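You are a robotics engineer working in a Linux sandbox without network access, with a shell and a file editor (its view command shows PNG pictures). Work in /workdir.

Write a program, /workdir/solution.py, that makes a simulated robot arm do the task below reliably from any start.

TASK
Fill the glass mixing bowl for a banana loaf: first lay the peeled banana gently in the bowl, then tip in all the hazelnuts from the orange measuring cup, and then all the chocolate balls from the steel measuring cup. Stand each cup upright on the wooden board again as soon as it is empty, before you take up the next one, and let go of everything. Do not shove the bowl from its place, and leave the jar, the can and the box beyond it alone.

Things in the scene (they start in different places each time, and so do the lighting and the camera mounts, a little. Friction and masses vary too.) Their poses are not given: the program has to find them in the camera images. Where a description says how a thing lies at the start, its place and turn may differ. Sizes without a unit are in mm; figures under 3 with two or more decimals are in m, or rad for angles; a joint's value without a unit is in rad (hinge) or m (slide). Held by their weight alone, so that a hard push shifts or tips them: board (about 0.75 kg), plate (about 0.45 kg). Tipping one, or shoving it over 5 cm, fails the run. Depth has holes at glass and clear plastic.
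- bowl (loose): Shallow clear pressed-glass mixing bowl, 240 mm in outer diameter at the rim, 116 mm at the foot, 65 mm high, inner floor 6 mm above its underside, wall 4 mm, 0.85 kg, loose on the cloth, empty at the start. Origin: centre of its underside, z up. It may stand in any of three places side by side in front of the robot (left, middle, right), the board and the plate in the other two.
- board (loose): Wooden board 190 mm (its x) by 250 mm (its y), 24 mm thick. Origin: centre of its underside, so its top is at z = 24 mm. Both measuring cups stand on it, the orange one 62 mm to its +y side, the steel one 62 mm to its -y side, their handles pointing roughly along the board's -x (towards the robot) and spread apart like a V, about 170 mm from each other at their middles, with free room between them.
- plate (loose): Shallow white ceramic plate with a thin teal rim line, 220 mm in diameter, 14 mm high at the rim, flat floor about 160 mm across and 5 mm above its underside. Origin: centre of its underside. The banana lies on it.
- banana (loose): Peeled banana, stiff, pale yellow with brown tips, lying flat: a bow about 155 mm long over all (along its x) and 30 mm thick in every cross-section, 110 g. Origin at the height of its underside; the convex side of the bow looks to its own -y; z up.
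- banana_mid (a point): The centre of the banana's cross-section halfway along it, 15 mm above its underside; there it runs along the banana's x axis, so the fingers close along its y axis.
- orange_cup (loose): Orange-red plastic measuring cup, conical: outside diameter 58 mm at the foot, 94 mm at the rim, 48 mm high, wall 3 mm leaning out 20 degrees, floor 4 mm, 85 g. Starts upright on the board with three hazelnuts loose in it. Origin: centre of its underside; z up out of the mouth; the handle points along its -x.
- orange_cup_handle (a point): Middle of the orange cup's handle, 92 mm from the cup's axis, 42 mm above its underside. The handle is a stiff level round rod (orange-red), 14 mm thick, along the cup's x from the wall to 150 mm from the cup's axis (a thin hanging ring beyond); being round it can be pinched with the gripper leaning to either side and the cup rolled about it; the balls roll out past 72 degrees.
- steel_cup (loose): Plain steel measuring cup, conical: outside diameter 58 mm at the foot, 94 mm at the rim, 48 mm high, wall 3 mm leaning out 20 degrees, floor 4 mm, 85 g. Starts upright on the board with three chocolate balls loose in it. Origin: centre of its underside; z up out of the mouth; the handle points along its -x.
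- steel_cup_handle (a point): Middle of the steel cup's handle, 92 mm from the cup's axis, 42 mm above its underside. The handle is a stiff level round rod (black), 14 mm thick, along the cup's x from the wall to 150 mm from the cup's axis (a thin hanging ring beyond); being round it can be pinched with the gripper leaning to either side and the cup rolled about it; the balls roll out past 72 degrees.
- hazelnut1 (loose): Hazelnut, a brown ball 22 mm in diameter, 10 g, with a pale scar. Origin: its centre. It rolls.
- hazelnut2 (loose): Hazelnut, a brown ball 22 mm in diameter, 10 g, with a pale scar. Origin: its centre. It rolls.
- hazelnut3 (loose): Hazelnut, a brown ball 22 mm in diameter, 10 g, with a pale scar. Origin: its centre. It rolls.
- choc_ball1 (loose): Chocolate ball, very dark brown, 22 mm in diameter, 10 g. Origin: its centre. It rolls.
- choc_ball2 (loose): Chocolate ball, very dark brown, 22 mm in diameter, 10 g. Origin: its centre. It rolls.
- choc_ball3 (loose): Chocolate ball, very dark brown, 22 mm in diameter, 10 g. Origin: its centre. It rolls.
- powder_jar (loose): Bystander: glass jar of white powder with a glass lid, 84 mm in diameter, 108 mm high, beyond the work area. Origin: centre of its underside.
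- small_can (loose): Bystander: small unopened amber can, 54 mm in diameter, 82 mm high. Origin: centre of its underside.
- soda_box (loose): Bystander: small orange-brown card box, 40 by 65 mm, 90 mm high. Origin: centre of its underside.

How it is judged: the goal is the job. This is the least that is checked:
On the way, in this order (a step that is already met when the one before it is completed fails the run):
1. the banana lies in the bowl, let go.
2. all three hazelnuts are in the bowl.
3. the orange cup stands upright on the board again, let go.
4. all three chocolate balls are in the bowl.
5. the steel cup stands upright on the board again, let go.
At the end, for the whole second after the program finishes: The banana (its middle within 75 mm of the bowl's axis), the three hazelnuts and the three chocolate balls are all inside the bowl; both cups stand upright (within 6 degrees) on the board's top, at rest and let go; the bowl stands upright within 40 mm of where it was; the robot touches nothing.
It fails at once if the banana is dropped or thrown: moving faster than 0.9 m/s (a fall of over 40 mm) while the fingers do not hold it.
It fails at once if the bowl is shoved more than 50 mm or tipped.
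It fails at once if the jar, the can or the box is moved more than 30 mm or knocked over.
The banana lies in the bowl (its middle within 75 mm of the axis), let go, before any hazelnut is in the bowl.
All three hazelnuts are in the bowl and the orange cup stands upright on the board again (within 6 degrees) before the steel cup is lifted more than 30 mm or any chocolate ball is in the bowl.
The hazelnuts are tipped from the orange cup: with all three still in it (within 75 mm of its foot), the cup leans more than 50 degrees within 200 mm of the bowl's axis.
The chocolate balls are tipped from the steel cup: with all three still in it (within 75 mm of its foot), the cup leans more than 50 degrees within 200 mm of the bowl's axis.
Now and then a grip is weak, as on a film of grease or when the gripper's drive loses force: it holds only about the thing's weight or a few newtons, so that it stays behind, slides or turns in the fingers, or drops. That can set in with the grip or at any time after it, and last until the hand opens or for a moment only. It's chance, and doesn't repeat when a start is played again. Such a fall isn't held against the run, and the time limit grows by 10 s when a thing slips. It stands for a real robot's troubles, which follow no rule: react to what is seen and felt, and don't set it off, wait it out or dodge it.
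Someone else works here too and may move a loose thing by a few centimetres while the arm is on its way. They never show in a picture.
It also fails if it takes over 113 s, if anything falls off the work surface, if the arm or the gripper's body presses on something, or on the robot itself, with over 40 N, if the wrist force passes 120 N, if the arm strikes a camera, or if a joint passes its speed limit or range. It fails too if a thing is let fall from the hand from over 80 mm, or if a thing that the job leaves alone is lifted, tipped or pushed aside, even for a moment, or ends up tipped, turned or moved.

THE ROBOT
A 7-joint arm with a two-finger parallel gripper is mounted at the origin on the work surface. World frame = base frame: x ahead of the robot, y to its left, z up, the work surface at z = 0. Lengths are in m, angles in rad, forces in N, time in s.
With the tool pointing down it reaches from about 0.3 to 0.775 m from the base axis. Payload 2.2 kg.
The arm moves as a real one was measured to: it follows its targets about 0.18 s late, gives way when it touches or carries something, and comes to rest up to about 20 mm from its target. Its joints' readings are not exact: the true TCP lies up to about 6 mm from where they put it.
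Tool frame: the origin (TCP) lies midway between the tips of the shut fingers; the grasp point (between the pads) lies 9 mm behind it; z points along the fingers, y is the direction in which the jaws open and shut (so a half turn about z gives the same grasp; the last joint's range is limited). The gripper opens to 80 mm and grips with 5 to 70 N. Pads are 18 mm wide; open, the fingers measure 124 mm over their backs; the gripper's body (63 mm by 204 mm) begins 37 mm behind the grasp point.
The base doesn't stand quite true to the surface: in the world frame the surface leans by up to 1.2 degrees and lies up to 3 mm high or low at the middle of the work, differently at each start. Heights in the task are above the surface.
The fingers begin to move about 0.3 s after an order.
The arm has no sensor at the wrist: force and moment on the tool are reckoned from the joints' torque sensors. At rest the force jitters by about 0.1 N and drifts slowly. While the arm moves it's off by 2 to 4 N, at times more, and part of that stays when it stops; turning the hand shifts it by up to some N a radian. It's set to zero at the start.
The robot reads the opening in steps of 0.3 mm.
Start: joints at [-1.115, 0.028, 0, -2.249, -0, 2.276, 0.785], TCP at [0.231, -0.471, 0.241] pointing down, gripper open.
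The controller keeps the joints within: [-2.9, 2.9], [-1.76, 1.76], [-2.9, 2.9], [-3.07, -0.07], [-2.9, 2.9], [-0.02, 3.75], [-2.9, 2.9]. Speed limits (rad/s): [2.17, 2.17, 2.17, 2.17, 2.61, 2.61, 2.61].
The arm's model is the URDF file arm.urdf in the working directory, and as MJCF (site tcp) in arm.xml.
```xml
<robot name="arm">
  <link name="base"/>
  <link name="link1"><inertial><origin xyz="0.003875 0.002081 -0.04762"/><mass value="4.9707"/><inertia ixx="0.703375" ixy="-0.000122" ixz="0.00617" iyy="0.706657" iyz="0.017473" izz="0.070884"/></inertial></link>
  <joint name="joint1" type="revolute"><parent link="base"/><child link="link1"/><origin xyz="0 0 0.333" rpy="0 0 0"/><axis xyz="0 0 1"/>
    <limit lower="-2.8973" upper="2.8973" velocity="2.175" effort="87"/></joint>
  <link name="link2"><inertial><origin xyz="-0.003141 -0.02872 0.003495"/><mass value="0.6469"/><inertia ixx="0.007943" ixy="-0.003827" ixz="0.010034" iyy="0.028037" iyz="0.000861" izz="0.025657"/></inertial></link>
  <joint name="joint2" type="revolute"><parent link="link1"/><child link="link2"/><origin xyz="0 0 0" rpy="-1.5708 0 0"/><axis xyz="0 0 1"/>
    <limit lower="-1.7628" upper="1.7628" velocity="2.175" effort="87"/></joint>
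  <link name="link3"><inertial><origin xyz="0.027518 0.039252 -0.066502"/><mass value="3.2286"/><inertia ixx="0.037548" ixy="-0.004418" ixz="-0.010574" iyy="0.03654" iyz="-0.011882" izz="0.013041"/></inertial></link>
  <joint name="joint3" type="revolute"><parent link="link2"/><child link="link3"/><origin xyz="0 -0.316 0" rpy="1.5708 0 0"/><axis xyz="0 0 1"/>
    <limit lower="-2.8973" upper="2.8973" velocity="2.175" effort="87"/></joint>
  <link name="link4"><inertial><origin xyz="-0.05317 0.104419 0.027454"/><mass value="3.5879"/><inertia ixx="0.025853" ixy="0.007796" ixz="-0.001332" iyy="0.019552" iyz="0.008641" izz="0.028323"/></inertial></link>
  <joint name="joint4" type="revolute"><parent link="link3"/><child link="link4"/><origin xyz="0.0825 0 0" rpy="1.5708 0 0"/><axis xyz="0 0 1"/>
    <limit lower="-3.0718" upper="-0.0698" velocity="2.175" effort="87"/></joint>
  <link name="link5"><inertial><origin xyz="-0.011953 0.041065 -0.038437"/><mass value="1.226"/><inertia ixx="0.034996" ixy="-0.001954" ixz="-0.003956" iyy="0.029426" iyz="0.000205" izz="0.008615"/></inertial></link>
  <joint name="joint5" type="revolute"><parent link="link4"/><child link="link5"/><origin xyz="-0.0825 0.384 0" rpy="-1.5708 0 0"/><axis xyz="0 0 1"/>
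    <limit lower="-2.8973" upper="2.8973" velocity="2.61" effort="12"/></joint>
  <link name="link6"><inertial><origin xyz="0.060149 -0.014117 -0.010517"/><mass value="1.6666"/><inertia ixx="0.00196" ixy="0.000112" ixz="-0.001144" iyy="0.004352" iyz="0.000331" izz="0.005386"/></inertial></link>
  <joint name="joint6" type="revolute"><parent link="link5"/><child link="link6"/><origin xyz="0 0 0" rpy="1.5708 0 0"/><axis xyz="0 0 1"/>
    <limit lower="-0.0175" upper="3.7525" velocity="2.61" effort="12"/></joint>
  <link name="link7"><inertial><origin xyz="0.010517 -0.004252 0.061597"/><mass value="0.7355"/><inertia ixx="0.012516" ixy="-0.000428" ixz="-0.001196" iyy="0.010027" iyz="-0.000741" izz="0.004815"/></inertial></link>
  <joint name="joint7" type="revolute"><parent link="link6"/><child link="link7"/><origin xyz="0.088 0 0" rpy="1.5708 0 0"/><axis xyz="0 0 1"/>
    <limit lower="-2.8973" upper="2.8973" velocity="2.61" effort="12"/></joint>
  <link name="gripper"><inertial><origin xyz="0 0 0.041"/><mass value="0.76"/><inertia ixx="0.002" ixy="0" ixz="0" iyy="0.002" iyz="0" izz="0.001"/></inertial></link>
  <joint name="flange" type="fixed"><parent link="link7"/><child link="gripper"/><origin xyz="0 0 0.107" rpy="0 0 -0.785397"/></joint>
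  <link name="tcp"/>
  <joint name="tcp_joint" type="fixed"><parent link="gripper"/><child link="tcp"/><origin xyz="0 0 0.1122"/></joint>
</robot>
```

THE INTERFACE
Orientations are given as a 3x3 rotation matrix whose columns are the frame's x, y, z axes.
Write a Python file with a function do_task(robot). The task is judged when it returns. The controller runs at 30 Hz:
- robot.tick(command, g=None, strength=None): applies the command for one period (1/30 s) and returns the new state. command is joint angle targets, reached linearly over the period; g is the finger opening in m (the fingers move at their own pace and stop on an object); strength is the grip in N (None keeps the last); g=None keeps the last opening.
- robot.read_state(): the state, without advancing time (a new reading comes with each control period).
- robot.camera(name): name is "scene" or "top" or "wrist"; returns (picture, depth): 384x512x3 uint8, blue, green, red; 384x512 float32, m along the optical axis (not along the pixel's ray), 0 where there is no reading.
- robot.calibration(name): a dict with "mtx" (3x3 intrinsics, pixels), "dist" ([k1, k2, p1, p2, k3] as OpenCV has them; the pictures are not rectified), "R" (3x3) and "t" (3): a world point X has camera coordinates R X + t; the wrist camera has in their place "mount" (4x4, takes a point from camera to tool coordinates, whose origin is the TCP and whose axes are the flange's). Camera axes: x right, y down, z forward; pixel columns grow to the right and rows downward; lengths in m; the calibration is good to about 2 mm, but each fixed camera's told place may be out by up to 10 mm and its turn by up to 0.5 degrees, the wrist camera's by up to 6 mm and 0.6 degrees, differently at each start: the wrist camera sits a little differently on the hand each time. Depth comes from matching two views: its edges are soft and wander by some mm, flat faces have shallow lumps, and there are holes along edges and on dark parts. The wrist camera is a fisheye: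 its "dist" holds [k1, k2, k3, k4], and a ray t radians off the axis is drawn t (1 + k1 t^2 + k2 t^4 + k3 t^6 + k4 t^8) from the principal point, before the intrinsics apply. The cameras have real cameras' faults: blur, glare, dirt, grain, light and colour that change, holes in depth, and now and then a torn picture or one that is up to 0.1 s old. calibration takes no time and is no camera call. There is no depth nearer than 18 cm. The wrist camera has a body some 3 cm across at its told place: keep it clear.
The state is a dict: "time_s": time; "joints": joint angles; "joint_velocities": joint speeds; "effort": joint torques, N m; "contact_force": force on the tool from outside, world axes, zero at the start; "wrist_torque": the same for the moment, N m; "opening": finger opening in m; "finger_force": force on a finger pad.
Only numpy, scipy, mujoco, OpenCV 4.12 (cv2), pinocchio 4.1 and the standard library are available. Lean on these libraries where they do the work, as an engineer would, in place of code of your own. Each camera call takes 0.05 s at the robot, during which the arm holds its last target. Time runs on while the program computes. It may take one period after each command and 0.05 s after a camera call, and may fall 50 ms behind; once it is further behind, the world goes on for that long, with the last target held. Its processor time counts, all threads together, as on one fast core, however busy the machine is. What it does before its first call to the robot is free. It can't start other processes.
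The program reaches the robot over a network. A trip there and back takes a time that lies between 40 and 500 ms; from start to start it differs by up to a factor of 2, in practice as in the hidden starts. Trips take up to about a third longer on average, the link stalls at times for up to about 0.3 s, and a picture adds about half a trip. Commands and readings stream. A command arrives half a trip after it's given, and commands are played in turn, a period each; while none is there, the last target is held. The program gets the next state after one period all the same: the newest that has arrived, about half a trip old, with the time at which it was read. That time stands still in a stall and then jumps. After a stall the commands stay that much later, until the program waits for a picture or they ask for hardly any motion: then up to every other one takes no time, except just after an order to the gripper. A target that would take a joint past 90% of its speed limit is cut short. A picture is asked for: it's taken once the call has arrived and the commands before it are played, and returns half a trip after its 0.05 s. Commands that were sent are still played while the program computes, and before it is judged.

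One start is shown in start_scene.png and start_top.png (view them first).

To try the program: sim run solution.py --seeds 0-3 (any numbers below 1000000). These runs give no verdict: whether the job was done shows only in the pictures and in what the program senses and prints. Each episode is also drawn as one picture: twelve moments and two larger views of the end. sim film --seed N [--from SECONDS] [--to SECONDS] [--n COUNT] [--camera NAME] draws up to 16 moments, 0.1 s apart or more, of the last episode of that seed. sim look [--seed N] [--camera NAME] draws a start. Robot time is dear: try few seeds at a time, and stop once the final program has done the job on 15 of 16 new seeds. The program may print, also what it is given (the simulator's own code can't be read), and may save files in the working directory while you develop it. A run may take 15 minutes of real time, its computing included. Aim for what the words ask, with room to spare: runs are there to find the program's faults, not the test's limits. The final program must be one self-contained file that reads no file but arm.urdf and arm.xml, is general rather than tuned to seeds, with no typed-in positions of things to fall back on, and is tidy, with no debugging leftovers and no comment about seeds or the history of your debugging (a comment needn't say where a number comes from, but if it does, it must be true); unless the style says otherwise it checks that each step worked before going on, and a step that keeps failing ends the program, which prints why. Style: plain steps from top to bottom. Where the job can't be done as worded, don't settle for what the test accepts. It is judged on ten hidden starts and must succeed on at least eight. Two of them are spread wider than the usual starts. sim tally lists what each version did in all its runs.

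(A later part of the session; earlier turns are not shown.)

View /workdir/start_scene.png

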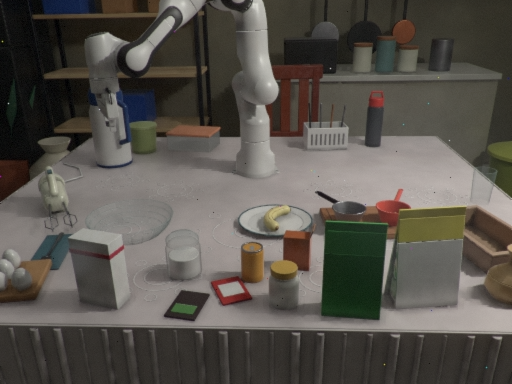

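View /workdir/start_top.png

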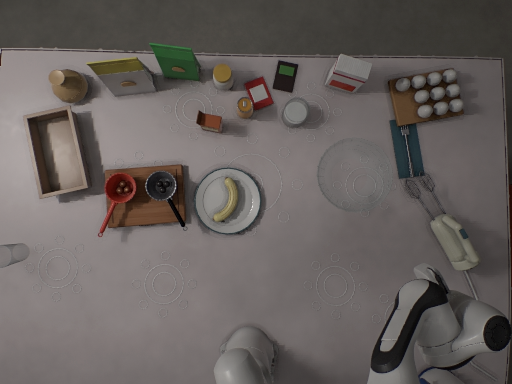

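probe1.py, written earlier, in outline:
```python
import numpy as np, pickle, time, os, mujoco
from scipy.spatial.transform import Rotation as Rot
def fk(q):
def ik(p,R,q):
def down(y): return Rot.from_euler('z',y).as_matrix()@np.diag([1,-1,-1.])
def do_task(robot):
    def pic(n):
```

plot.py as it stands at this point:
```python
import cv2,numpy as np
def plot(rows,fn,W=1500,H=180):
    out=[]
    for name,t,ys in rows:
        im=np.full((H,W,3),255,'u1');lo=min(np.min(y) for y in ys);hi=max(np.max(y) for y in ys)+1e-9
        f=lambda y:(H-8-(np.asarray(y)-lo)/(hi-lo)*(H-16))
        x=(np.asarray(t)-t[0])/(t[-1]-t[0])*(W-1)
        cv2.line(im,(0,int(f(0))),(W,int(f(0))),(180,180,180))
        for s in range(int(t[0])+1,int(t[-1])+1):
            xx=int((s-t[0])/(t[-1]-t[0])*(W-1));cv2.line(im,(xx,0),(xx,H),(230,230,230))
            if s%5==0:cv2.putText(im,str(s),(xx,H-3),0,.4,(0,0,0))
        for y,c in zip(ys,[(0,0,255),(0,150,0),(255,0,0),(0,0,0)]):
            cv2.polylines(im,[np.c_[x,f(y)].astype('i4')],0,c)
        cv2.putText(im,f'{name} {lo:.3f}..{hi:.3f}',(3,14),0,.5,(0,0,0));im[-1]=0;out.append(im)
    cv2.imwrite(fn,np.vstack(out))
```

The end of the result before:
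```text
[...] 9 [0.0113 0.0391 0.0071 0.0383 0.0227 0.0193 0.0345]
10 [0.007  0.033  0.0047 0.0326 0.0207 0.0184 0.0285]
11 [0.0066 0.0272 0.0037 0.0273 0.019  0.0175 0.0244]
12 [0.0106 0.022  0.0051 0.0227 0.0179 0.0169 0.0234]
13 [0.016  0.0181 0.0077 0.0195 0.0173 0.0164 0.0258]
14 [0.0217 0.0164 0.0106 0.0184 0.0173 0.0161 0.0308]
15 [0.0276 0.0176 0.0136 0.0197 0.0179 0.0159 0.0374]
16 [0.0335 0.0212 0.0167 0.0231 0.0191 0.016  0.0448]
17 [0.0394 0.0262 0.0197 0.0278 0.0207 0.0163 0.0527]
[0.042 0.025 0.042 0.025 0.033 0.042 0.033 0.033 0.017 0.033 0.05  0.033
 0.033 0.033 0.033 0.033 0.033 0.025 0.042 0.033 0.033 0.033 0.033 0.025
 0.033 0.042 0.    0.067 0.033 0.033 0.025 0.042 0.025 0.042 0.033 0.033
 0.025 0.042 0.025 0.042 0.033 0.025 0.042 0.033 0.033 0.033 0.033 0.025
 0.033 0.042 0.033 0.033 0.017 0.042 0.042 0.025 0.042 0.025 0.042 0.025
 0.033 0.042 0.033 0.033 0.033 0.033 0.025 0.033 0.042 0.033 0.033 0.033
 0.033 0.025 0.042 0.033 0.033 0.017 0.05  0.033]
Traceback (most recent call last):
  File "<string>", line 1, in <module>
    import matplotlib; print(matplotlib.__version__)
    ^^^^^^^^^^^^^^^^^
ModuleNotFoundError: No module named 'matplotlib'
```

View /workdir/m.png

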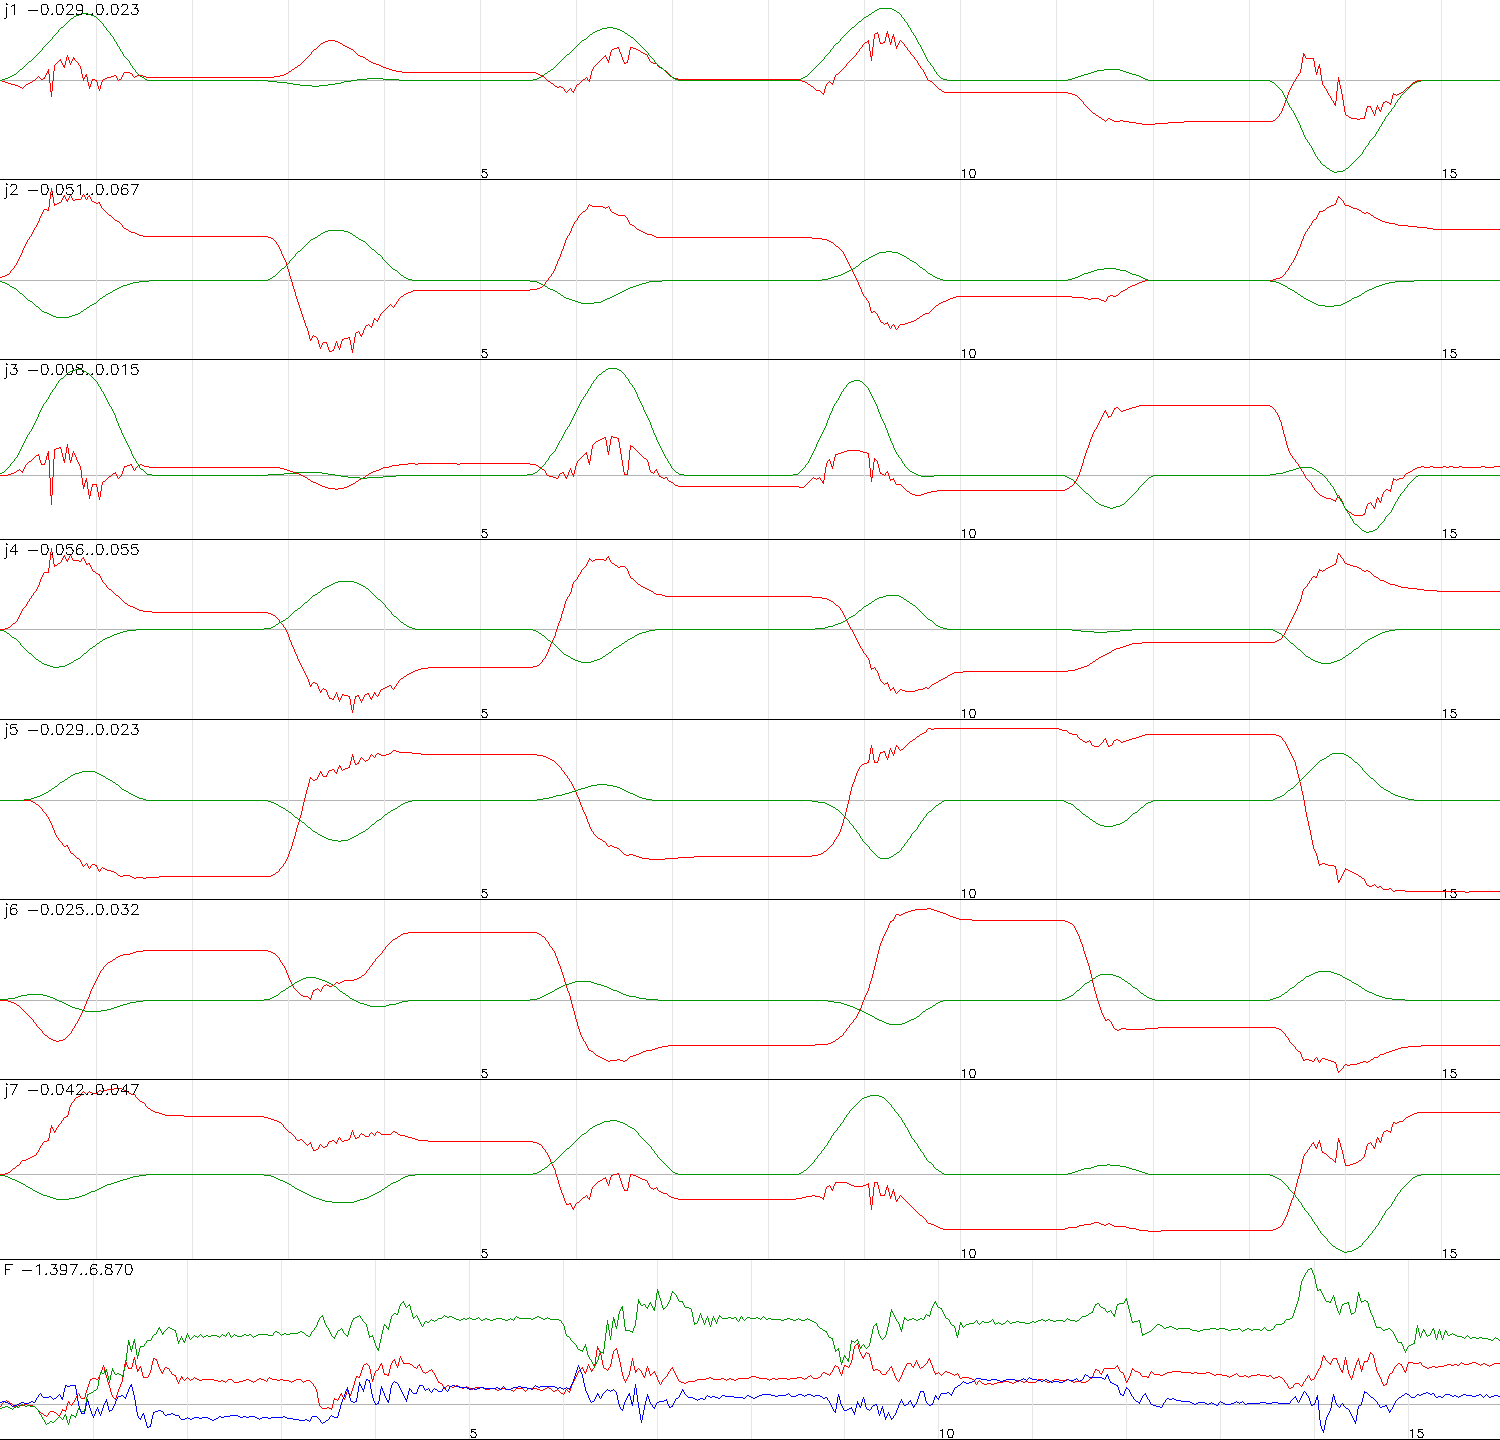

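```bash
cd /workdir; cat > v3.py <<'E'
import pickle,glob,numpy as np,mujoco
from probe1 import *
from scipy.optimize import least_squares
np.set_printoptions(suppress=True,linewidth=150,precision=3)
D=pickle.load(open(sorted(glob.glob('data/p1*'))[0],'rb'))
Q=np.array([a for a,s in D['log']]);S=np.array([s['joints'] for a,s in D['log']]);V=np.array([s['joint_velocities'] for a,s in D['log']])
Js=[];Ms=[]
for q in S:
    fk(q);mujoco.mj_forward(M,Dt);J=np.zeros((6,7));mujoco.mj_jacSite(M,Dt,J[:3],J[3:],0);Js.append(J)
    m=np.zeros((7,7))
    for i in range(7):
        r=np.zeros(7);mujoco.mj_mulM(M,Dt,r,np.eye(7)[i]);m[i]=r
    Ms.append(m)
Js=np.array(Js);Ms=np.array(Ms)
from scipy.ndimage import gaussian_filter1d as gf
A=np.gradient(gf(V,1.5,axis=0),axis=0)*30;MA=np.einsum('nij,nj->ni',Ms,A)
k=np.arange(len(Q))
def res(x,full=False):
    Kq,Dq,f=x[:7],x[7:14],x[14:21];kx,kr,dx,dr,L,off=x[21:27];b=x[27:34]
    Qd=np.array([np.interp(k-L,k,Q[:,j]) for j in range(7)]).T
    z=np.array([fk(q)[1][:,2] for q in S]) if not hasattr(res,'z') else res.z;res.z=z
    J=Js.copy();J[:,:3]+=np.cross(J[:,3:].transpose(0,2,1),-off*z[:,None]).transpose(0,2,1)
    K=np.diag(Kq)+np.einsum('nai,a,naj->nij',J,[kx]*3+[kr]*3,J);B=np.diag(Dq)+np.einsum('nai,a,naj->nij',J,[dx]*3+[dr]*3,J)
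    tau=np.einsum('nij,nj->ni',K,Qd-S)-np.einsum('nij,nj->ni',B,V)-MA-b
    if full:return tau
    r=np.where(abs(V)>.01,tau-f*np.sign(V),np.sign(tau)*np.maximum(abs(tau)-f,0))
    return np.r_[(gf(r,1,axis=0)/np.sqrt(np.einsum('nii->ni',K))).ravel(),(Kq-x0[:7])*.3]
x0=np.r_[40,30,50,25,35,25,10,4,6,5,5,3,2,1,[.5]*7,400,15,37,2,6,.11,[0]*7]
r=least_squares(res,x0,loss='soft_l1',f_scale=.03);x=r.x
print(x[:7],x[7:14],x[14:21],x[21:27],x[27:],r.cost,sep='\n')
from plot import plot
tau=res(x,True)
plot([(f'j{j+1}',k/30,[tau[:,j],np.tanh(V[:,j]/.01)*x[14+j]]) for j in range(7)],'m.png')
E
python3 v3.py
```

View /workdir/m.png

```text
[40.003 29.98  50.005 24.987 35.    24.997  9.974]
[5.178 6.681 8.224 5.683 3.25  2.073 1.081]
[0.768 1.004 0.567 1.005 0.871 0.594 0.483]
[339.469  13.626  31.345   2.211   6.893   0.11 ]
[-0.032 -1.333  0.083  0.813  0.053  0.091  0.002]
0.20348752640888093
```

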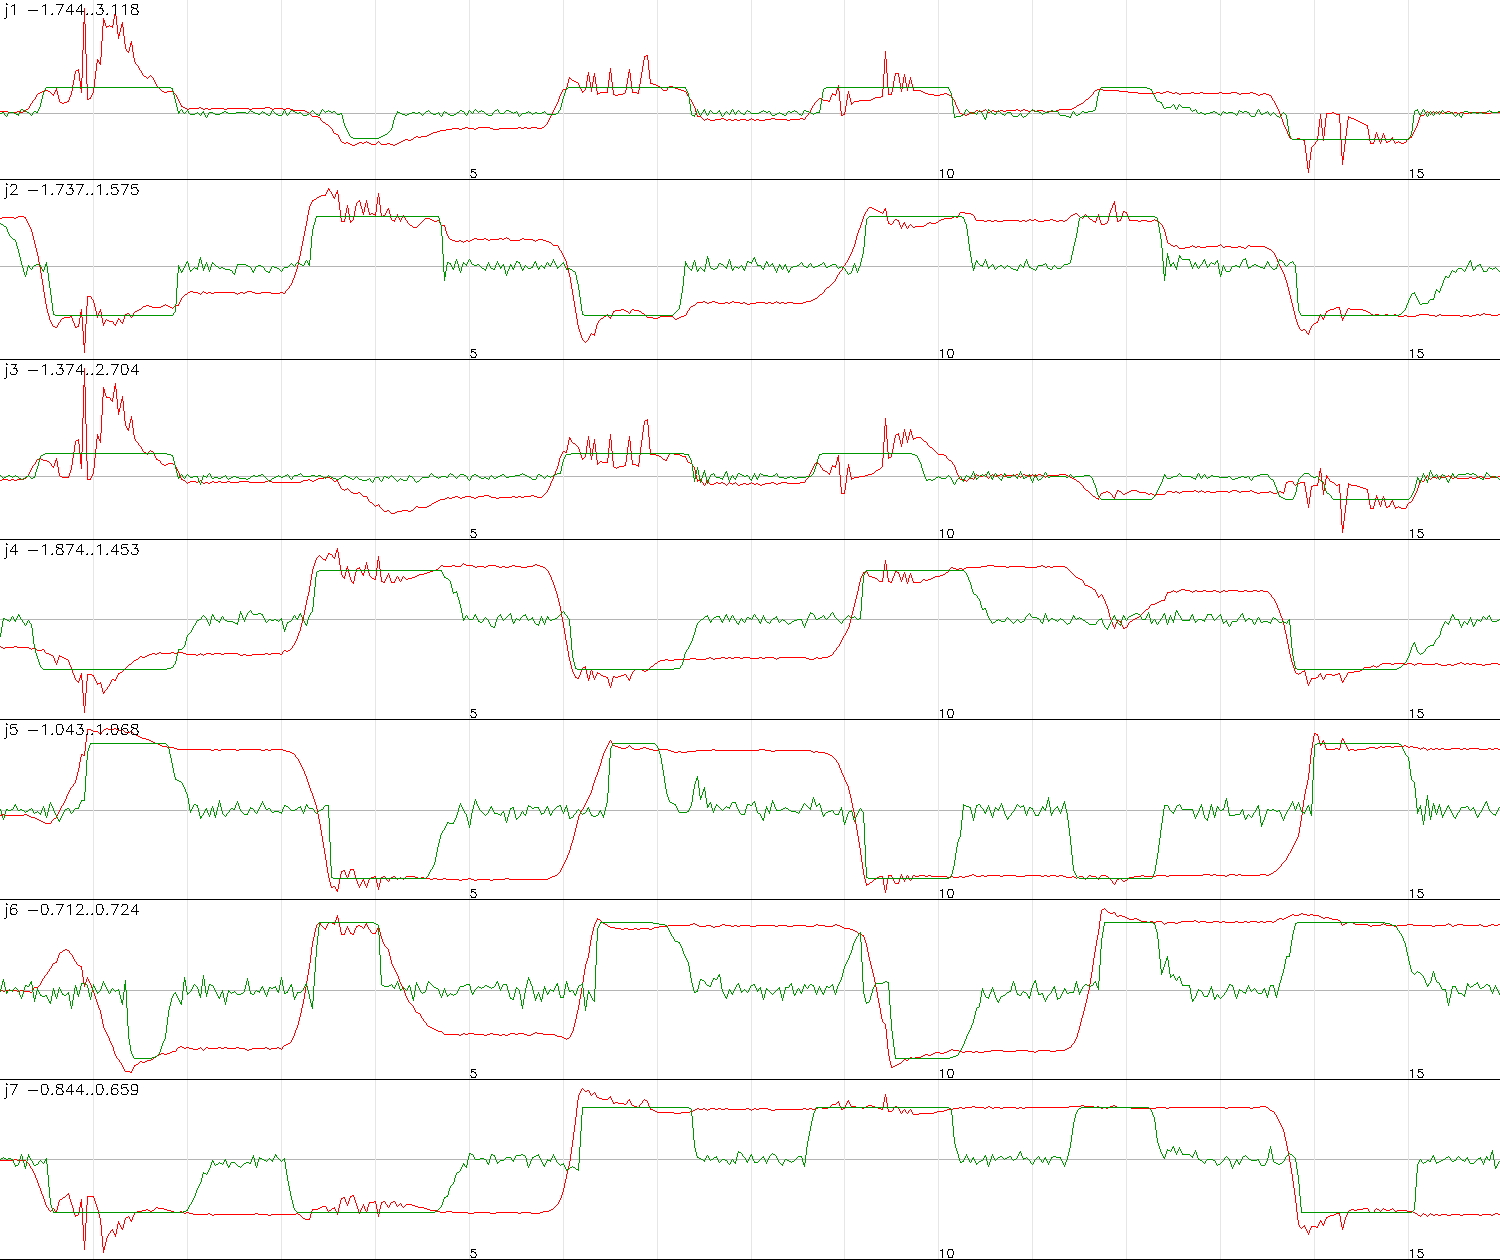

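```bash
cd /workdir; cat > part_arm.py <<'E'
"""Fill the mixing bowl: lay the banana in it, then tip in the hazelnuts and the chocolate balls.

The top camera says roughly where things are, and the wrist camera measures each one again just
before the hand goes for it. A cup is pinched by its handle and tipped forward over its far lip,
which lets it pour from as low as the bowl's rim. Lengths are in m, poses are 4x4 matrices.
"""
import cv2
import mujoco
import numpy as np
from scipy.optimize import least_squares
from scipy.spatial.transform import Rotation

cv2.setNumThreads(1)

RATE = 30
TRIES = 4

BOWL_RADIUS, BOWL_HEIGHT = 0.120, 0.065
BOARD_SIZE, BOARD_HEIGHT = np.array([0.190, 0.250]), 0.024
BANANA_THICKNESS = 0.030
BALL_RADIUS = 0.011
FOOT_RADIUS, RIM_RADIUS, CUP_HEIGHT = 0.029, 0.047, 0.048
HANDLE_HEIGHT, HANDLE_REACH, HANDLE_RADIUS = 0.042, 0.150, 0.007
PAD_DEPTH = 0.009                   # from the fingertips back to the middle of the pads

PINCH_REACH = 0.078                 # where the handle is pinched, from the cup's axis
PINCH_LEAN = np.radians(25)         # the hand leans back by this, and so less far forward to pour
POUR_ANGLE = np.radians(88)


class StepFailed(Exception):
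    """A step cannot be completed; the message says why."""


# ---------------------------------------------------------------- poses

def pose(position=(0, 0, 0), yaw=0.0, pitch=0.0, roll=0.0):
    T = np.eye(4)
    T[:3, :3] = Rotation.from_euler("ZYX", [yaw, pitch, roll]).as_matrix()
    T[:3, 3] = position
    return T


def hand_down(position, yaw, lean=0.0):
    """The tool pointing down, its camera side towards yaw, its body leaning back by lean."""
    return pose(position, yaw, -lean, np.pi)


def at_height(T, z):
    T = T.copy()
    T[2, 3] = z
    return T


def raised(T, dz):
    return at_height(T, T[2, 3] + dz)


def transform(T, points):
    return np.asarray(points) @ T[:3, :3].T + T[:3, 3]


def heading(T):
    return np.arctan2(T[1, 0], T[0, 0])


def tilt(T):
    return np.arccos(np.clip(T[2, 2], -1, 1))


def bearing(point):
    return np.arctan2(point[1], point[0])


def unit(angle):
    return np.array([np.cos(angle), np.sin(angle)])


def wrap(angle):
    return (angle + np.pi) % (2 * np.pi) - np.pi


def difference(A, B):
    """The shift and rotation vector, in world axes, that take pose A to pose B."""
    return np.r_[B[:3, 3] - A[:3, 3], Rotation.from_matrix(B[:3, :3] @ A[:3, :3].T).as_rotvec()]


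def displaced(T, step):
    out = np.eye(4)
    out[:3, :3] = Rotation.from_rotvec(step[3:]).as_matrix() @ T[:3, :3]
    out[:3, 3] = T[:3, 3] + step[:3]
    return out


def line(A, B, count=12):
    step = difference(A, B)
    return [displaced(A, step * u) for u in np.linspace(0, 1, count + 1)[1:]]


# ---------------------------------------------------------------- the arm

class Arm:
    """Smooth tool paths on a soft, late arm."""

    # A spring and friction model fitted to the arm's tracking error; used as feed-forward.
    JOINT_STIFFNESS = np.diag([40.0, 30, 50, 25, 35, 25, 10])
    TOOL_STIFFNESS = np.diag([360.0, 360, 360, 14, 14, 14])
    FRICTION = np.array([0.5, 0.85, 0.45, 0.85, 0.78, 0.52, 0.43])
    UNCOMPENSATED_WEIGHT = 2.2

    LOW = np.array([-2.75, -1.62, -2.75, -2.95, -2.75, 0.12, -2.75])
    HIGH = np.array([2.75, 1.62, 2.75, -0.25, 2.75, 3.6, 2.75])
    JOINT_SPEED = np.array([1.3, 1.3, 1.3, 1.3, 1.6, 1.6, 1.7])

    def __init__(self, robot):
        self.robot = robot
        self.model = mujoco.MjModel.from_xml_path("arm.xml")
        self.data = mujoco.MjData(self.model)
        self.state = robot.read_state()
        self.q = np.array(self.state["joints"])
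        self.sliding = np.zeros(7)
        self.load = 0.0

    def kinematics(self, q):
        self.data.qpos[:] = q
        mujoco.mj_kinematics(self.model, self.data)
        mujoco.mj_comPos(self.model, self.data)
        T, J = np.eye(4), np.zeros((6, 7))
        T[:3, :3], T[:3, 3] = self.data.site_xmat[0].reshape(3, 3), self.data.site_xpos[0]
        mujoco.mj_jacSite(self.model, self.data, J[:3], J[3:], 0)
        return T, J

    def solve(self, T, q):
        """Joint angles near q that put the tool at T, with the elbow kept up; None if there are none."""
        q = q.copy()
        for i in range(25):
            now, J = self.kinematics(q)
            error = difference(now, T)
            if i and np.abs(error).max() < 2e-4:
                return q
            inverse = J.T @ np.linalg.inv(J @ J.T + 2e-4 * np.eye(6))
            step = inverse @ error
            if i == 0:
                step -= (np.eye(7) - inverse @ J)[:, 2] * q[2] * min(1.0, 4 * np.abs(step).max())
            q = np.clip(q + step * min(1.0, 0.4 / (np.abs(step).max() + 1e-9)), self.LOW, self.HIGH)
        return None

    def plan(self, poses):
        """Joint angles along the poses, starting from the present target; None if out of reach."""
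        path = [self.q]
        for T in poses:
            path.append(self.solve(T, path[-1]))
            if path[-1] is None:
                return None
        return np.array(path)

    @property
    def target(self):
        return self.kinematics(self.q)[0]

    @property
    def tool(self):
        return self.kinematics(self.state["joints"])[0]

    def tick(self, q, opening=None, strength=None):
        self.sliding = np.clip(self.sliding + np.clip((q - self.q) / 0.001, -0.5, 0.5), -1, 1)
        self.q = q
        J = self.kinematics(q)[1]
        torque = self.FRICTION * self.sliding + J[2] * (self.UNCOMPENSATED_WEIGHT + self.load)
        lead = np.linalg.solve(self.JOINT_STIFFNESS + J.T @ self.TOOL_STIFFNESS @ J, torque)
        self.state = self.robot.tick(q + lead, opening, strength)

    def wait(self, seconds):
        for _ in range(round(seconds * RATE)):
            self.tick(self.q)

    def follow(self, poses, speed=0.4, turn=1.6, until=None):
        """Run through the poses at up to speed (m/s) and turn (rad/s). True if until() cut it short."""
        path = self.plan(poses)
        if path is None:
            raise StepFailed(f"the arm cannot reach {np.round(poses[-1][:3, 3], 3)}")
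        steps = np.array([difference(A, B) for A, B in zip([self.target] + poses, poses)])
        times = np.max([np.linalg.norm(steps[:, :3], axis=1) / speed,
                        np.linalg.norm(steps[:, 3:], axis=1) / turn,
                        np.max(np.abs(np.diff(path, axis=0)) / self.JOINT_SPEED, axis=1)], axis=0)
        times = np.r_[0, np.cumsum(times + 1e-4)]
        ramp = np.hanning(round(RATE * np.clip(times[-1] + 0.15, 0.25, 0.35 + speed)) + 2)
        clock = np.arange(-len(ramp) + 2, times[-1] * RATE + len(ramp)) / RATE
        joints = [np.convolve(np.interp(clock, times, column), ramp / ramp.sum(), "valid") for column in path.T]
        for q in np.transpose(joints):
            self.tick(q)
            if until and until():
                return True
        return False

    def move(self, T, speed=0.4, until=None):
        return self.follow(line(self.target, T), speed, until=until)

    def settle(self):
        """Wait until the readings show the arm at rest near its target."""
        self.wait(0.2)
        for _ in range(RATE * 3 // 2):
            off = np.linalg.norm(self.tool[:3, 3] - self.target[:3, 3])
            if np.abs(self.state["joint_velocities"]).max() < 0.02 and off < 0.02:
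                return
            self.tick(self.q)

    def reach(self, T, speed=0.2, tolerance=0.0025):
        """Move to T, and make up for what the arm falls short by."""
        self.move(T, speed)
        for _ in range(2):
            self.settle()
            error = difference(self.tool, T)
            if not tolerance < np.linalg.norm(error[:3]) < 0.015:
                return
            self.move(displaced(self.target, 0.9 * error), speed)

    def touch_down(self, depth, speed=0.035, force=4.0):
        """Sink by up to depth, until something pushes back. True if it did."""
        self.settle()
        free = self.state["contact_force"][2]
        pushed = lambda: self.state["contact_force"][2] - free > force
        self.move(raised(self.target, -depth), speed, until=pushed)
        self.settle()
        return pushed()

    def set_fingers(self, opening, strength=None):
        self.tick(self.q, opening, strength)

    def close(self, strength):
        """Shut the fingers, and return the opening at which they stop."""
        start = self.state["opening"]
        self.set_fingers(0.0, strength)
        seen = []
        for _ in range(3 * RATE):
            self.tick(self.q)
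            seen.append((self.state["time_s"], self.state["opening"]))
            recent = [opening for time, opening in seen if time >= seen[-1][0] - 0.15]
            if len(set(seen[-len(recent):])) > 2 and np.ptp(recent) < 0.0005 and recent[0] < start - 0.003:
                break
        return self.state["opening"]

    def release(self, opening):
        self.set_fingers(opening)
        self.load = 0.0
        for _ in range(3 * RATE):
            self.tick(self.q)
            if self.state["opening"] > opening - 0.004:
                return
        raise StepFailed("the fingers do not open")

E
cat > part_see.py <<'E'

# ---------------------------------------------------------------- seeing

CELL = 0.003
GRID_X, GRID_Y = np.arange(0.20, 0.90, CELL), np.arange(-0.66, 0.66, CELL)
GRID = np.stack(np.meshgrid(GRID_X, GRID_Y, indexing="ij"), axis=-1)


class Camera:
    def __init__(self, arm, name):
        self.arm, self.name = arm, name
        told = arm.robot.calibration(name)
        self.mtx, self.dist = np.array(told["mtx"]), np.array(told["dist"])
        pixels = np.stack(np.meshgrid(np.arange(512.0), np.arange(384.0)), axis=-1).reshape(-1, 1, 2)
        if name == "wrist":
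            self.mount = np.array(told["mount"])
            flat = cv2.fisheye.undistortPoints(pixels, self.mtx, self.dist)
            # Neither the edge of the fisheye nor the rows that show the hand are of use.
            self.usable = (np.linalg.norm(pixels - self.mtx[:2, 2], axis=-1) < 1.15 * self.mtx[0, 0])
            self.usable = (self.usable & (pixels[..., 1] < 240)).reshape(384, 512)
        else:
            self.mount = np.linalg.inv(np.r_[np.c_[told["R"], told["t"]], [[0, 0, 0, 1]]])
            flat = cv2.undistortPoints(pixels, self.mtx, self.dist)
            self.usable = np.ones((384, 512), bool)
        self.rays = np.dstack([flat.reshape(384, 512, 2), np.ones((384, 512))]).astype(np.float32)

    def project(self, points):
        """Pixels of points given in camera coordinates."""
        r = np.hypot(points[..., 0], points[..., 1]) + 1e-9
        if self.name == "wrist":
            t, k = np.arctan2(r, points[..., 2]), self.dist
        else:
            t, k = np.minimum(r / points[..., 2], 0.95), self.dist[:2]
        drawn = t * np.polyval(np.r_[k[::-1], 1], t * t)
        return points[..., :2] * (drawn / r)[..., None] * np.diag(self.mtx)[:2] + self.mtx[:2, 2]

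    def look(self):
        arm = self.arm
        if self.name != "wrist":
            return View(self, self.mount, *arm.robot.camera(self.name))
        arm.wait(0.45)
        for _ in range(3):
            picture, depth = arm.robot.camera(self.name)
            arm.state = arm.robot.read_state()
            if np.abs(arm.state["joint_velocities"]).max() < 0.04:
                break
        return View(self, arm.tool @ self.mount, picture, depth)


class View:
    """One picture as coloured points in the world, each with its height above the work surface."""

    def __init__(self, camera, place, picture, depth):
        self.camera, self.place, self.picture, self.depth = camera, place, picture, depth
        valid = (depth > 0) & camera.usable
        points = transform(place.astype(np.float32), camera.rays[valid] * depth[valid, None])
        inside = ((points[:, 0] > GRID_X[0]) & (points[:, 0] < GRID_X[-1])
                  & (np.abs(points[:, 1]) < GRID_Y[-1]) & (points[:, 2] > -0.04))
        self.points = points[inside]
        self.plane = fit_surface(self.points)
        self.heights = self.points[:, 2] - self.surface(self.points)
        # Colours are taken relative to the cloth's, which takes out the light's strength and tint.
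        colours = cv2.blur(picture, (3, 3))[valid][inside].astype(np.float32) + 2
        self.cloth = np.median(colours[np.abs(self.heights) < 0.004][::10], axis=0)
        self.colours = colours / self.cloth
        self.cells = tuple(np.rint((self.points[:, :2] - GRID[0, 0]) / CELL).astype(int).T)

    def surface(self, points):
        """The z of the work surface under the points."""
        return np.asarray(points)[..., :2] @ self.plane[:2] + self.plane[2]

    def chart(self, chosen):
        """The chosen points as a mask on the ground grid."""
        mask = np.zeros(GRID.shape[:2], np.uint8)
        mask[self.cells[0][chosen], self.cells[1][chosen]] = 1
        return cv2.morphologyEx(mask, cv2.MORPH_CLOSE, np.ones((3, 3), np.uint8))

    def clusters(self, chosen, smallest):
        """Indices of the chosen points, split into connected patches of at least that area."""
        count, labels, stats, _ = cv2.connectedComponentsWithStats(self.chart(chosen))
        label = np.where(chosen, labels[self.cells], 0)
        return [np.flatnonzero(label == i) for i in range(1, count) if stats[i, cv2.CC_STAT_AREA] * CELL ** 2 > smallest]


def fit_surface(points):
    """RANSAC fit of z = a x + b y + c to the work surface."""
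    if len(points) < 2000:
        raise StepFailed("a camera shows no work surface")
    sample = points[::len(points) // 1500].astype(float)
    A, z = np.c_[sample[:, :2], np.ones(len(sample))], sample[:, 2]
    trios = np.random.default_rng(0).choice(np.argsort(np.abs(z))[:len(z) * 3 // 4], (100, 3))
    planes = (np.linalg.pinv(A[trios]) @ z[trios][..., None])[..., 0]
    plane = planes[np.argmax((np.abs(planes @ A.T - z) < 0.003).sum(axis=1))]
    for band in (0.005, 0.003, 0.003):
        on = np.abs(A @ plane - z) < band
        plane = np.linalg.lstsq(A[on], z[on], rcond=None)[0]
    return plane


def ring(inner, outer, size):
    """A ring-shaped filter kernel that averages between two radii."""
    half = round(size / CELL)
    r = np.hypot(*np.mgrid[-half:half + 1, -half:half + 1]) * CELL
    kernel = np.clip(np.minimum(r - inner, outer - r) / CELL + 0.5, 0, 1)
    return (kernel / kernel.sum()).astype(np.float32)


def peak(scores):
    i = np.unravel_index(np.argmax(scores), scores.shape)
    return GRID[i], scores[i]


def find_bowl(view, hidden=None):
    """The centre of the bowl's underside. Its wall shows as a ring of holes in the depth."""
    camera = view.camera
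    rim_level = transform(np.linalg.inv(view.place), np.dstack([GRID, view.surface(GRID) + BOWL_HEIGHT]))
    evidence = np.where(view.depth > 0, -1, 1).astype(np.float32) * camera.usable
    if hidden is not None:
        evidence[hidden] = 0
    evidence = cv2.remap(evidence, camera.project(rim_level).astype(np.float32), None, cv2.INTER_LINEAR)
    evidence[rim_level[..., 2] < 0.17] = 0
    outer = BOWL_RADIUS + 0.012
    kernel = ring(BOWL_RADIUS - 0.012, BOWL_RADIUS, outer) - ring(BOWL_RADIUS, outer, outer)
    centre, score = peak(cv2.filter2D(evidence, -1, kernel / 2, borderType=cv2.BORDER_CONSTANT))
    view.dbg = score
    return np.r_[centre, view.surface(centre)] if score > 0.3 else None


def is_yellow(colours):
    blue, green, red = colours.T
    return (blue < 0.76 * green) & (green > 0.8 * red) & (green < 1.2 * red)


def is_orange(colours):
    blue, green, red = colours.T
    return (green < 0.55 * red) & (blue < 0.55 * red)


def find_banana(view):
    """The pose of the middle of the banana, x along it."""
    best, best_misfit = None, 1.0
    for patch in view.clusters(is_yellow(view.colours) & (view.heights > 0.012) & (view.heights < 0.11), 0.002):
        points = view.points[patch]
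        outline = np.unique(np.c_[view.cells[0][patch], view.cells[1][patch]], axis=0) * CELL
        along = np.linalg.eigh(np.cov(outline.T))[1][:, 1]
        s = points[:, :2] @ along
        ends = np.percentile(s, [0.5, 99.5])
        waist = points[np.abs(s - ends.mean()) < 0.012]
        if len(waist) < 10:
            continue
        top = np.percentile(waist[:, 2], 85)
        width = np.ptp(np.percentile(waist[:, :2] @ [-along[1], along[0]], [2, 98]))
        misfit = max(abs(np.ptp(ends) - 0.145) / 0.04, abs(width - 0.028) / 0.016)
        if misfit < best_misfit:
            ridge = waist[waist[:, 2] > top - 0.007, :2].mean(axis=0)
            best, best_misfit = pose([*ridge, top - BANANA_THICKNESS / 2], bearing(along)), misfit
    return best


def cup_distances(points):
    """How far points in a cup's frame lie from its shell and from its handle."""
    x, y, z = np.moveaxis(points, -1, 0)
    r = np.hypot(x, y)
    foot, wall = np.array([FOOT_RADIUS - 0.001, 0.002]), np.array([RIM_RADIUS - FOOT_RADIUS, CUP_HEIGHT - 0.003])
    u = np.clip(((r - foot[0]) * wall[0] + (z - foot[1]) * wall[1]) / (wall @ wall), 0, 1)
    shell = np.minimum(np.hypot(r - foot[0] - u * wall[0], z - foot[1] - u * wall[1]),
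                       np.hypot(np.maximum(r - foot[0], 0), z - foot[1]))
    rod = np.sqrt((x - np.clip(x, -HANDLE_REACH, -RIM_RADIUS)) ** 2 + y ** 2 + (z - HANDLE_HEIGHT) ** 2)
    return shell - 0.0015, rod - HANDLE_RADIUS


def fit_cup(points, guess):
    """Refine a cup's pose against points on it."""
    points = points[::max(1, len(points) // 500)]

    def misfit(step):
        return np.minimum(*cup_distances(transform(np.linalg.inv(displaced(guess, step)), points)))

    fit = least_squares(misfit, np.zeros(6), loss="cauchy", f_scale=0.002, x_scale=[1, 1, 1, 15, 15, 15], max_nfev=15)
    return displaced(guess, fit.x)


def find_cups(view):
    """The cups that stand upright on the board or the cloth, as {"orange" or "steel": pose}."""
    found = {}
    angles = np.radians(np.arange(0, 360, 2))
    spokes = unit(angles).T[:, None] * np.arange(0.06, HANDLE_REACH, CELL)[:, None]
    kernel = ring(0.038, 0.048, 0.066) - ring(0.056, 0.066, 0.066) - ring(0, 0.028, 0.066)
    for floor in (BOARD_HEIGHT, 0.0):
        level = view.heights - floor
        rims = view.chart((level > 0.034) & (level < 0.058)).astype(np.float32)
        scores = cv2.filter2D(rims, -1, kernel, borderType=cv2.BORDER_CONSTANT)
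        for _ in range(3):
            centre, score = peak(scores)
            if score < 0.3 or len(found) == 2:
                break
            scores[np.linalg.norm(GRID - centre, axis=-1) < 0.07] = 0
            cells = ((centre + spokes - GRID[0, 0]) / CELL)[..., ::-1].astype(np.float32)
            cover = cv2.remap(cv2.blur(rims, (3, 3)), cells, None, cv2.INTER_LINEAR).mean(axis=1)
            cover -= np.minimum(np.roll(cover, 7), np.roll(cover, -7))
            if cover.max() < 0.4:
                continue
            cup = pose([*centre, view.surface(centre) + floor], angles[np.argmax(cover)] + np.pi)
            near = np.flatnonzero((level > 0.012) & (np.linalg.norm(view.points[:, :2] - centre, axis=1) < 0.16))
            local = transform(np.linalg.inv(cup), view.points[near])
            near = near[(np.minimum(*cup_distances(local)) < 0.01) & (np.hypot(*local[:, :2].T) > 0.028)]
            name = "orange" if is_orange(view.colours[near]).mean() > 0.3 else "steel"
            if name not in found:
                found[name] = fit_cup(view.points[near], cup)
    return found


def find_board(view):
    """The pose of the middle of the board's top."""
    on = (np.abs(view.heights - BOARD_HEIGHT) < 0.006) & (view.colours[:, 2] > 1.25 * view.colours[:, 0])
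    evidence = view.chart(on).astype(np.float32) - view.chart(view.heights < 0.012)
    patches = view.clusters(on, 0.004)
    if not patches:
        return None
    best, best_score = None, 0.0
    side = round(BOARD_SIZE[0] / CELL), round(BOARD_SIZE[1] / CELL)
    rough = peak(cv2.blur(np.maximum(evidence, 0), side[::-1]))[0]
    for yaw in np.radians(np.arange(-44, 45, 2)):
        turn = pose([*rough, 0], yaw)
        window = np.stack(np.meshgrid(*[np.arange(-70, 71) * CELL] * 2, [0], indexing="ij"), axis=-1)[:, :, 0]
        world = transform(turn, window)[..., :2]
        turned = cv2.remap(evidence, ((world - GRID[0, 0]) / CELL)[..., ::-1].astype(np.float32), None, cv2.INTER_LINEAR)
        scores = cv2.blur(turned, side[::-1], borderType=cv2.BORDER_CONSTANT)
        i = np.unravel_index(np.argmax(scores), scores.shape)
        if scores[i] > best_score:
            best, best_score = pose([*world[i], view.surface(world[i]) + BOARD_HEIGHT], yaw), scores[i]
    view.dbg = best_score
    return best if best_score > 0.15 else None

E
cat > off.py <<'E'
import pickle,glob,time,numpy as np,cv2
np.set_printoptions(suppress=True,linewidth=170,precision=3)
exec(open('part_arm.py').read()+open('part_see.py').read())
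class FR:
    def __init__(s,D): s.D=D
    def calibration(s,n): return s.D['cal'][n]
    def read_state(s): return {'joints':np.zeros(7)}
def f(T):
    if T is None: return None
    if T.ndim==1: return (T*1e3).round(0).tolist()
    return (T[:3,3]*1e3).round(1).tolist(),round(float(np.degrees(heading(T))),1),round(float(np.degrees(tilt(T))),1)
def views(fn):
    D=pickle.load(open(fn,'rb'));arm=Arm(FR(D));C={n:Camera(arm,n) for n in('top','wrist','scene')}
    for n,(im,d),s in D['pics']:
        c=C[n];T=arm.kinematics(s['joints'])[0]
        v=View(c,T@c.mount if n=='wrist' else c.mount,im,d);v.tool=T;v.s=s
        yield v
if __name__=='__main__':
  for fn in sorted(glob.glob('data/p1*')):
    print(fn)
    for v in views(fn):
        if v.camera.name=='scene':continue
        t=[time.process_time()];b=find_bowl(v);sb=v.dbg;t.append(time.process_time());n=find_banana(v);t.append(time.process_time());c=find_cups(v);t.append(time.process_time());bo=find_board(v);t.append(time.process_time())
        print(v.camera.name,(v.plane*1e3).round(1),round(v.surface([.55,0])*1e3,1),'bowl',f(b),round(sb,2),'ban',f(n),'\n     ',{k:f(x) for k,x in c.items()},'board',f(bo),round(v.dbg,2),np.diff(t))
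E
OMP_NUM_THREADS=1 OPENBLAS_NUM_THREADS=1 python3 off.py
```

```text
data/p1_2138.pkl
top [-20.7   7.9  12.7] 1.4 bowl [470.0, -378.0, 0.0] 0.88 ban ([612.9, 246.5, 22.7], 171.7, 0.0) 
      {'orange': ([567.6, 29.2, 25.1], -23.4, 2.4), 'steel': ([575.6, -95.8, 26.7], 24.4, 3.0)} board ([545.0, -33.0, 25.2], 2.0, 0.0) 0.5 [0.016 0.006 0.05  0.042]
wrist [-24.3  -7.5  10.7] -2.7 bowl [476.0, -399.0, 2.0] 0.8 ban None 
      {} board None 0.12 [0.015 0.001 0.016 0.052]
wrist [-20.4 -10.9  11.2] 0.0 bowl [473.0, -396.0, 6.0] 0.6 ban ([625.2, 223.1, 15.5], 170.3, 0.0) 
      {'steel': ([578.7, -116.6, 25.7], 23.9, 0.8), 'orange': ([577.9, 10.2, 25.2], -25.1, 1.9)} board ([554.0, -54.0, 24.5], 0.0, 0.0) 0.52 [0.015 0.003 0.048 0.041]
wrist [-20.1 -12.5  11. ] -0.0 bowl [476.0, -396.0, 6.0] 0.51 ban ([622.6, 225.2, 14.5], 165.2, 0.0) 
      {'steel': ([580.3, -114.5, 25.8], 23.9, 1.1), 'orange': ([577.8, 11.5, 23.7], -26.2, 1.4)} board ([553.9, -51.0, 24.5], 2.0, 0.0) 0.46 [0.014 0.003 0.046 0.042]
top [-18.7   7.3  11.4] 1.1 bowl [470.0, -378.0, -0.0] 0.45 ban ([612.5, 245.1, 23.5], 171.7, 0.0) 
      {'orange': ([569.7, 30.7, 27.1], -23.5, 2.3), 'steel': ([573.8, -92.2, 27.7], 25.9, 3.9)} board ([545.0, -33.0, 25.0], 2.0, 0.0) 0.49 [0.015 0.005 0.052 0.042]
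wrist [-14.  -10.7  10.9] 3.2 bowl None 0.26 ban ([624.7, 227.4, 19.5], 170.7, 0.0) 
      {'orange': ([576.4, 14.7, 28.0], -24.7, 0.3), 'steel': ([577.8, -112.5, 29.0], 24.2, 0.4)} board ([551.0, -48.0, 27.7], 0.0, 0.0) 0.47 [0.014 0.003 0.056 0.042]
top [-19.    6.2  11.8] 1.3 bowl [470.0, -378.0, 1.0] 0.88 ban ([612.7, 245.4, 21.8], 171.1, 0.0) 
      {'steel': ([577.8, -94.1, 29.7], 25.4, 4.8)} board ([841.7, -575.4, 16.2], 10.0, 0.0) 0.22 [0.015 0.004 0.039 0.043]
wrist [-6.7 -5.   8.7] 5.0 bowl None 0.18 ban ([622.4, 234.8, 23.6], 170.5, 0.0) 
      {'orange': ([574.4, 17.8, 31.3], -24.1, 2.3), 'steel': ([575.6, -109.4, 32.0], 24.6, 1.7)} board ([548.0, -51.0, 29.2], 0.0, 0.0) 0.39 [0.014 0.005 0.05  0.04 ]
top [-17.6   7.1  11.1] 1.5 bowl [470.0, -378.0, 0.0] 0.87 ban ([613.5, 246.3, 23.7], 171.8, 0.0) 
      {'orange': ([568.3, 30.5, 25.3], -22.8, 1.4), 'steel': ([575.6, -93.5, 26.6], 25.2, 3.2)} board ([545.0, -33.0, 25.3], 2.0, 0.0) 0.5 [0.014 0.004 0.053 0.042]
wrist [-5.8 -4.6  8.1] 4.9 bowl None 0.13 ban None 
      {} board ([545.0, -51.0, 29.2], 0.0, 0.0) 0.24 [0.014 0.001 0.015 0.044]
wrist [-13.1  -9.1  10.4] 3.2 bowl None 0.11 ban None 
      {} board ([547.9, -44.1, 27.6], 2.0, 0.0) 0.37 [0.017 0.002 0.016 0.042]
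data/p1_2139.pkl
top [ 7.2 15.1 -0.8] 3.2 bowl [575.0, 375.0, 9.0] 0.87 ban ([484.0, -258.4, 17.5], -160.3, 0.0) 
      {'orange': ([548.7, 167.1, 29.8], -25.2, 3.5), 'steel': ([552.5, 49.5, 31.7], 24.4, 5.0)} board ([524.0, 108.0, 28.6], 0.0, 0.0) 0.49 [0.02  0.005 0.066 0.057]
wrist [-9.8  1.9 -2.5] -7.9 bowl None 0.13 ban None 
      {} board None 0.11 [0.018 0.002 0.017 0.05 ]
wrist [-0.6 -4.1 -1.9] -2.2 bowl [569.0, 354.0, -4.0] 0.44 ban ([467.2, -269.8, 18.9], -161.6, 0.0) 
      {'steel': ([540.1, 33.8, 22.7], 22.6, 1.1)} board ([515.3, 96.0, 21.4], -2.0, 0.0) 0.46 [0.018 0.003 0.034 0.041]
wrist [ 2.7 -5.2 -4.5] -3.1 bowl None 0.19 ban ([480.4, -266.6, 18.1], -158.3, 0.0) 
      {'steel': ([544.5, 31.9, 21.0], 21.5, 1.2)} board ([518.3, 98.9, 20.3], -2.0, 0.0) 0.35 [0.02  0.004 0.037 0.045]
top [ 6.8 15.  -0.6] 3.2 bowl [575.0, 375.0, 9.0] 0.87 ban None 
      {'orange': ([551.3, 169.9, 29.6], -24.7, 2.2), 'steel': ([553.0, 49.2, 30.4], 23.6, 5.6)} board ([524.0, 108.0, 28.6], 0.0, 0.0) 0.5 [0.016 0.004 0.057 0.046]
wrist [ 9.7 -3.6 -3. ] 2.3 bowl [569.0, 360.0, 1.0] 0.44 ban ([472.6, -260.1, 22.3], -160.3, 0.0) 
      {'steel': ([540.5, 37.8, 27.5], 23.0, 1.7), 'orange': ([543.3, 159.7, 26.7], -26.7, 1.4)} board ([515.1, 99.0, 25.6], -2.0, 0.0) 0.51 [0.02  0.004 0.048 0.048]
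top [ 4.6 14.7  0.2] 2.7 bowl [575.0, 375.0, 8.0] 0.87 ban ([483.4, -258.4, 19.1], -161.0, 0.0) 
      {'orange': ([549.9, 169.1, 29.0], -27.1, 1.2), 'steel': ([848.2, 576.5, 20.3], 6.9, 23.9)} board ([857.9, -590.7, 19.4], 12.0, 0.0) 0.25 [0.017 0.005 0.052 0.042]
wrist [16.4  2.3 -2.7] 6.3 bowl [566.0, 369.0, 7.0] 0.71 ban None 
      {'orange': ([538.1, 162.7, 31.6], -26.3, 1.7), 'steel': ([535.0, 43.8, 29.6], 23.7, 1.6)} board ([512.0, 102.0, 29.9], -2.0, 0.0) 0.5 [0.017 0.002 0.046 0.041]
top [ 7.5 15.  -0.7] 3.5 bowl [575.0, 375.0, 9.0] 0.46 ban ([483.1, -258.4, 18.0], -161.2, 0.0) 
      {'orange': ([549.4, 170.0, 28.1], -24.7, 0.2), 'steel': ([552.8, 47.8, 28.2], 23.1, 2.9)} board ([524.0, 108.0, 28.9], -2.0, 0.0) 0.49 [0.015 0.004 0.056 0.047]
wrist [16.5  2.2 -2.8] 6.3 bowl None 0.27 ban None 
      {} board ([509.0, 102.1, 29.8], -2.0, 0.0) 0.45 [0.019 0.001 0.016 0.05 ]
wrist [ 9.7 -2.1 -3.2] 2.1 bowl None 0.28 ban ([481.9, -252.8, 21.4], -153.6, 0.0) 
      {} board ([515.1, 99.1, 25.6], -2.0, 0.0) 0.42 [0.017 0.004 0.018 0.048]
data/p1_2140.pkl
top [18.7  0.  -9.1] 1.2 bowl [476.0, 30.0, -0.0] 0.86 ban ([499.3, 377.3, 21.5], 66.1, 0.0) 
      {'orange': ([492.0, -268.3, 27.3], -26.6, 4.2), 'steel': ([492.5, -387.7, 24.6], 31.3, 4.8)} board ([464.0, -330.0, 23.6], 0.0, 0.0) 0.52 [0.016 0.005 0.065 0.047]
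wrist [ 14.1  -0.2 -11.6] -3.9 bowl None 0.13 ban None 
      {'orange': ([487.3, -270.8, 19.5], 107.9, 0.8), 'steel': ([489.7, -395.6, 20.2], 29.6, 1.5)} board ([464.1, -330.1, 19.0], -2.0, 0.0) 0.54 [0.016 0.001 0.053 0.044]
wrist [ 16.7  -2.6 -10.7] -1.5 bowl [482.0, 27.0, -3.0] 0.83 ban ([507.3, 362.4, 16.5], 61.1, 0.0) 
      {'orange': ([487.5, -269.2, 23.3], -27.4, 1.6), 'steel': ([489.2, -394.0, 23.1], 29.4, 1.7)} board ([461.0, -330.0, 21.9], 0.0, 0.0) 0.53 [0.019 0.004 0.057 0.05 ]
wrist [ 16.2  -4.  -10.5] -1.6 bowl [485.0, 27.0, -3.0] 0.48 ban None 
      {'orange': ([489.4, -265.3, 23.7], 74.1, 0.6), 'steel': ([491.4, -390.6, 23.5], -73.1, 1.2)} board ([463.9, -326.9, 22.3], -2.0, 0.0) 0.38 [0.019 0.002 0.053 0.045]
top [17.7 -0.1 -8.3] 1.5 bowl [476.0, 30.0, 0.0] 0.86 ban ([497.3, 377.8, 21.7], 66.8, 0.0) 
      {'steel': ([838.3, 575.8, 15.1], 5.8, 11.7)} board ([851.4, -601.1, 30.9], 12.0, 0.0) 0.23 [0.015 0.005 0.039 0.04 ]
wrist [ 22.2  -2.4 -11.2] 1.0 bowl [482.0, 33.0, -1.0] 0.58 ban ([508.6, 371.8, 18.6], 62.3, 0.0) 
      {'orange': ([486.6, -263.7, 26.3], 74.0, 1.9)} board ([461.0, -327.0, 23.8], 0.0, 0.0) 0.37 [0.015 0.003 0.04  0.042]
top [20.1  0.8 -9.5] 1.6 bowl None 0.21 ban ([497.7, 377.7, 23.8], 66.6, 0.0) 
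      {'orange': ([491.2, -266.2, 25.6], -27.0, 2.7), 'steel': ([493.5, -391.6, 23.4], 31.3, 1.7)} board ([464.0, -330.0, 23.6], 0.0, 0.0) 0.53 [0.015 0.005 0.052 0.044]
wrist [ 29.5   3.3 -14. ] 2.2 bowl [479.0, 36.0, 0.0] 0.5 ban ([505.3, 381.5, 22.4], 63.7, 0.0) 
      {} board ([458.0, -324.0, 22.5], 0.0, 0.0) 0.2 [0.016 0.004 0.018 0.042]
top [18.3  0.8 -9. ] 1.1 bowl [476.0, 30.0, -0.0] 0.86 ban None 
      {'orange': ([491.1, -267.5, 26.2], -27.0, 3.5), 'steel': ([493.7, -387.6, 25.9], 31.1, 4.8)} board ([464.0, -330.0, 23.2], 0.0, 0.0) 0.52 [0.014 0.004 0.051 0.042]
wrist [ 29.2   4.  -13.9] 2.2 bowl None 0.13 ban ([505.3, 381.5, 22.6], 64.0, 0.0) 
      {} board None 0.15 [0.015 0.004 0.015 0.042]
wrist [ 23.1  -0.6 -11.7] 1.0 bowl None 0.21 ban None 
      {'orange': ([489.3, -387.3, 24.6], -73.0, 1.8)} board ([461.0, -327.0, 23.1], 0.0, 0.0) 0.29 [0.015 0.002 0.033 0.04 ]
```

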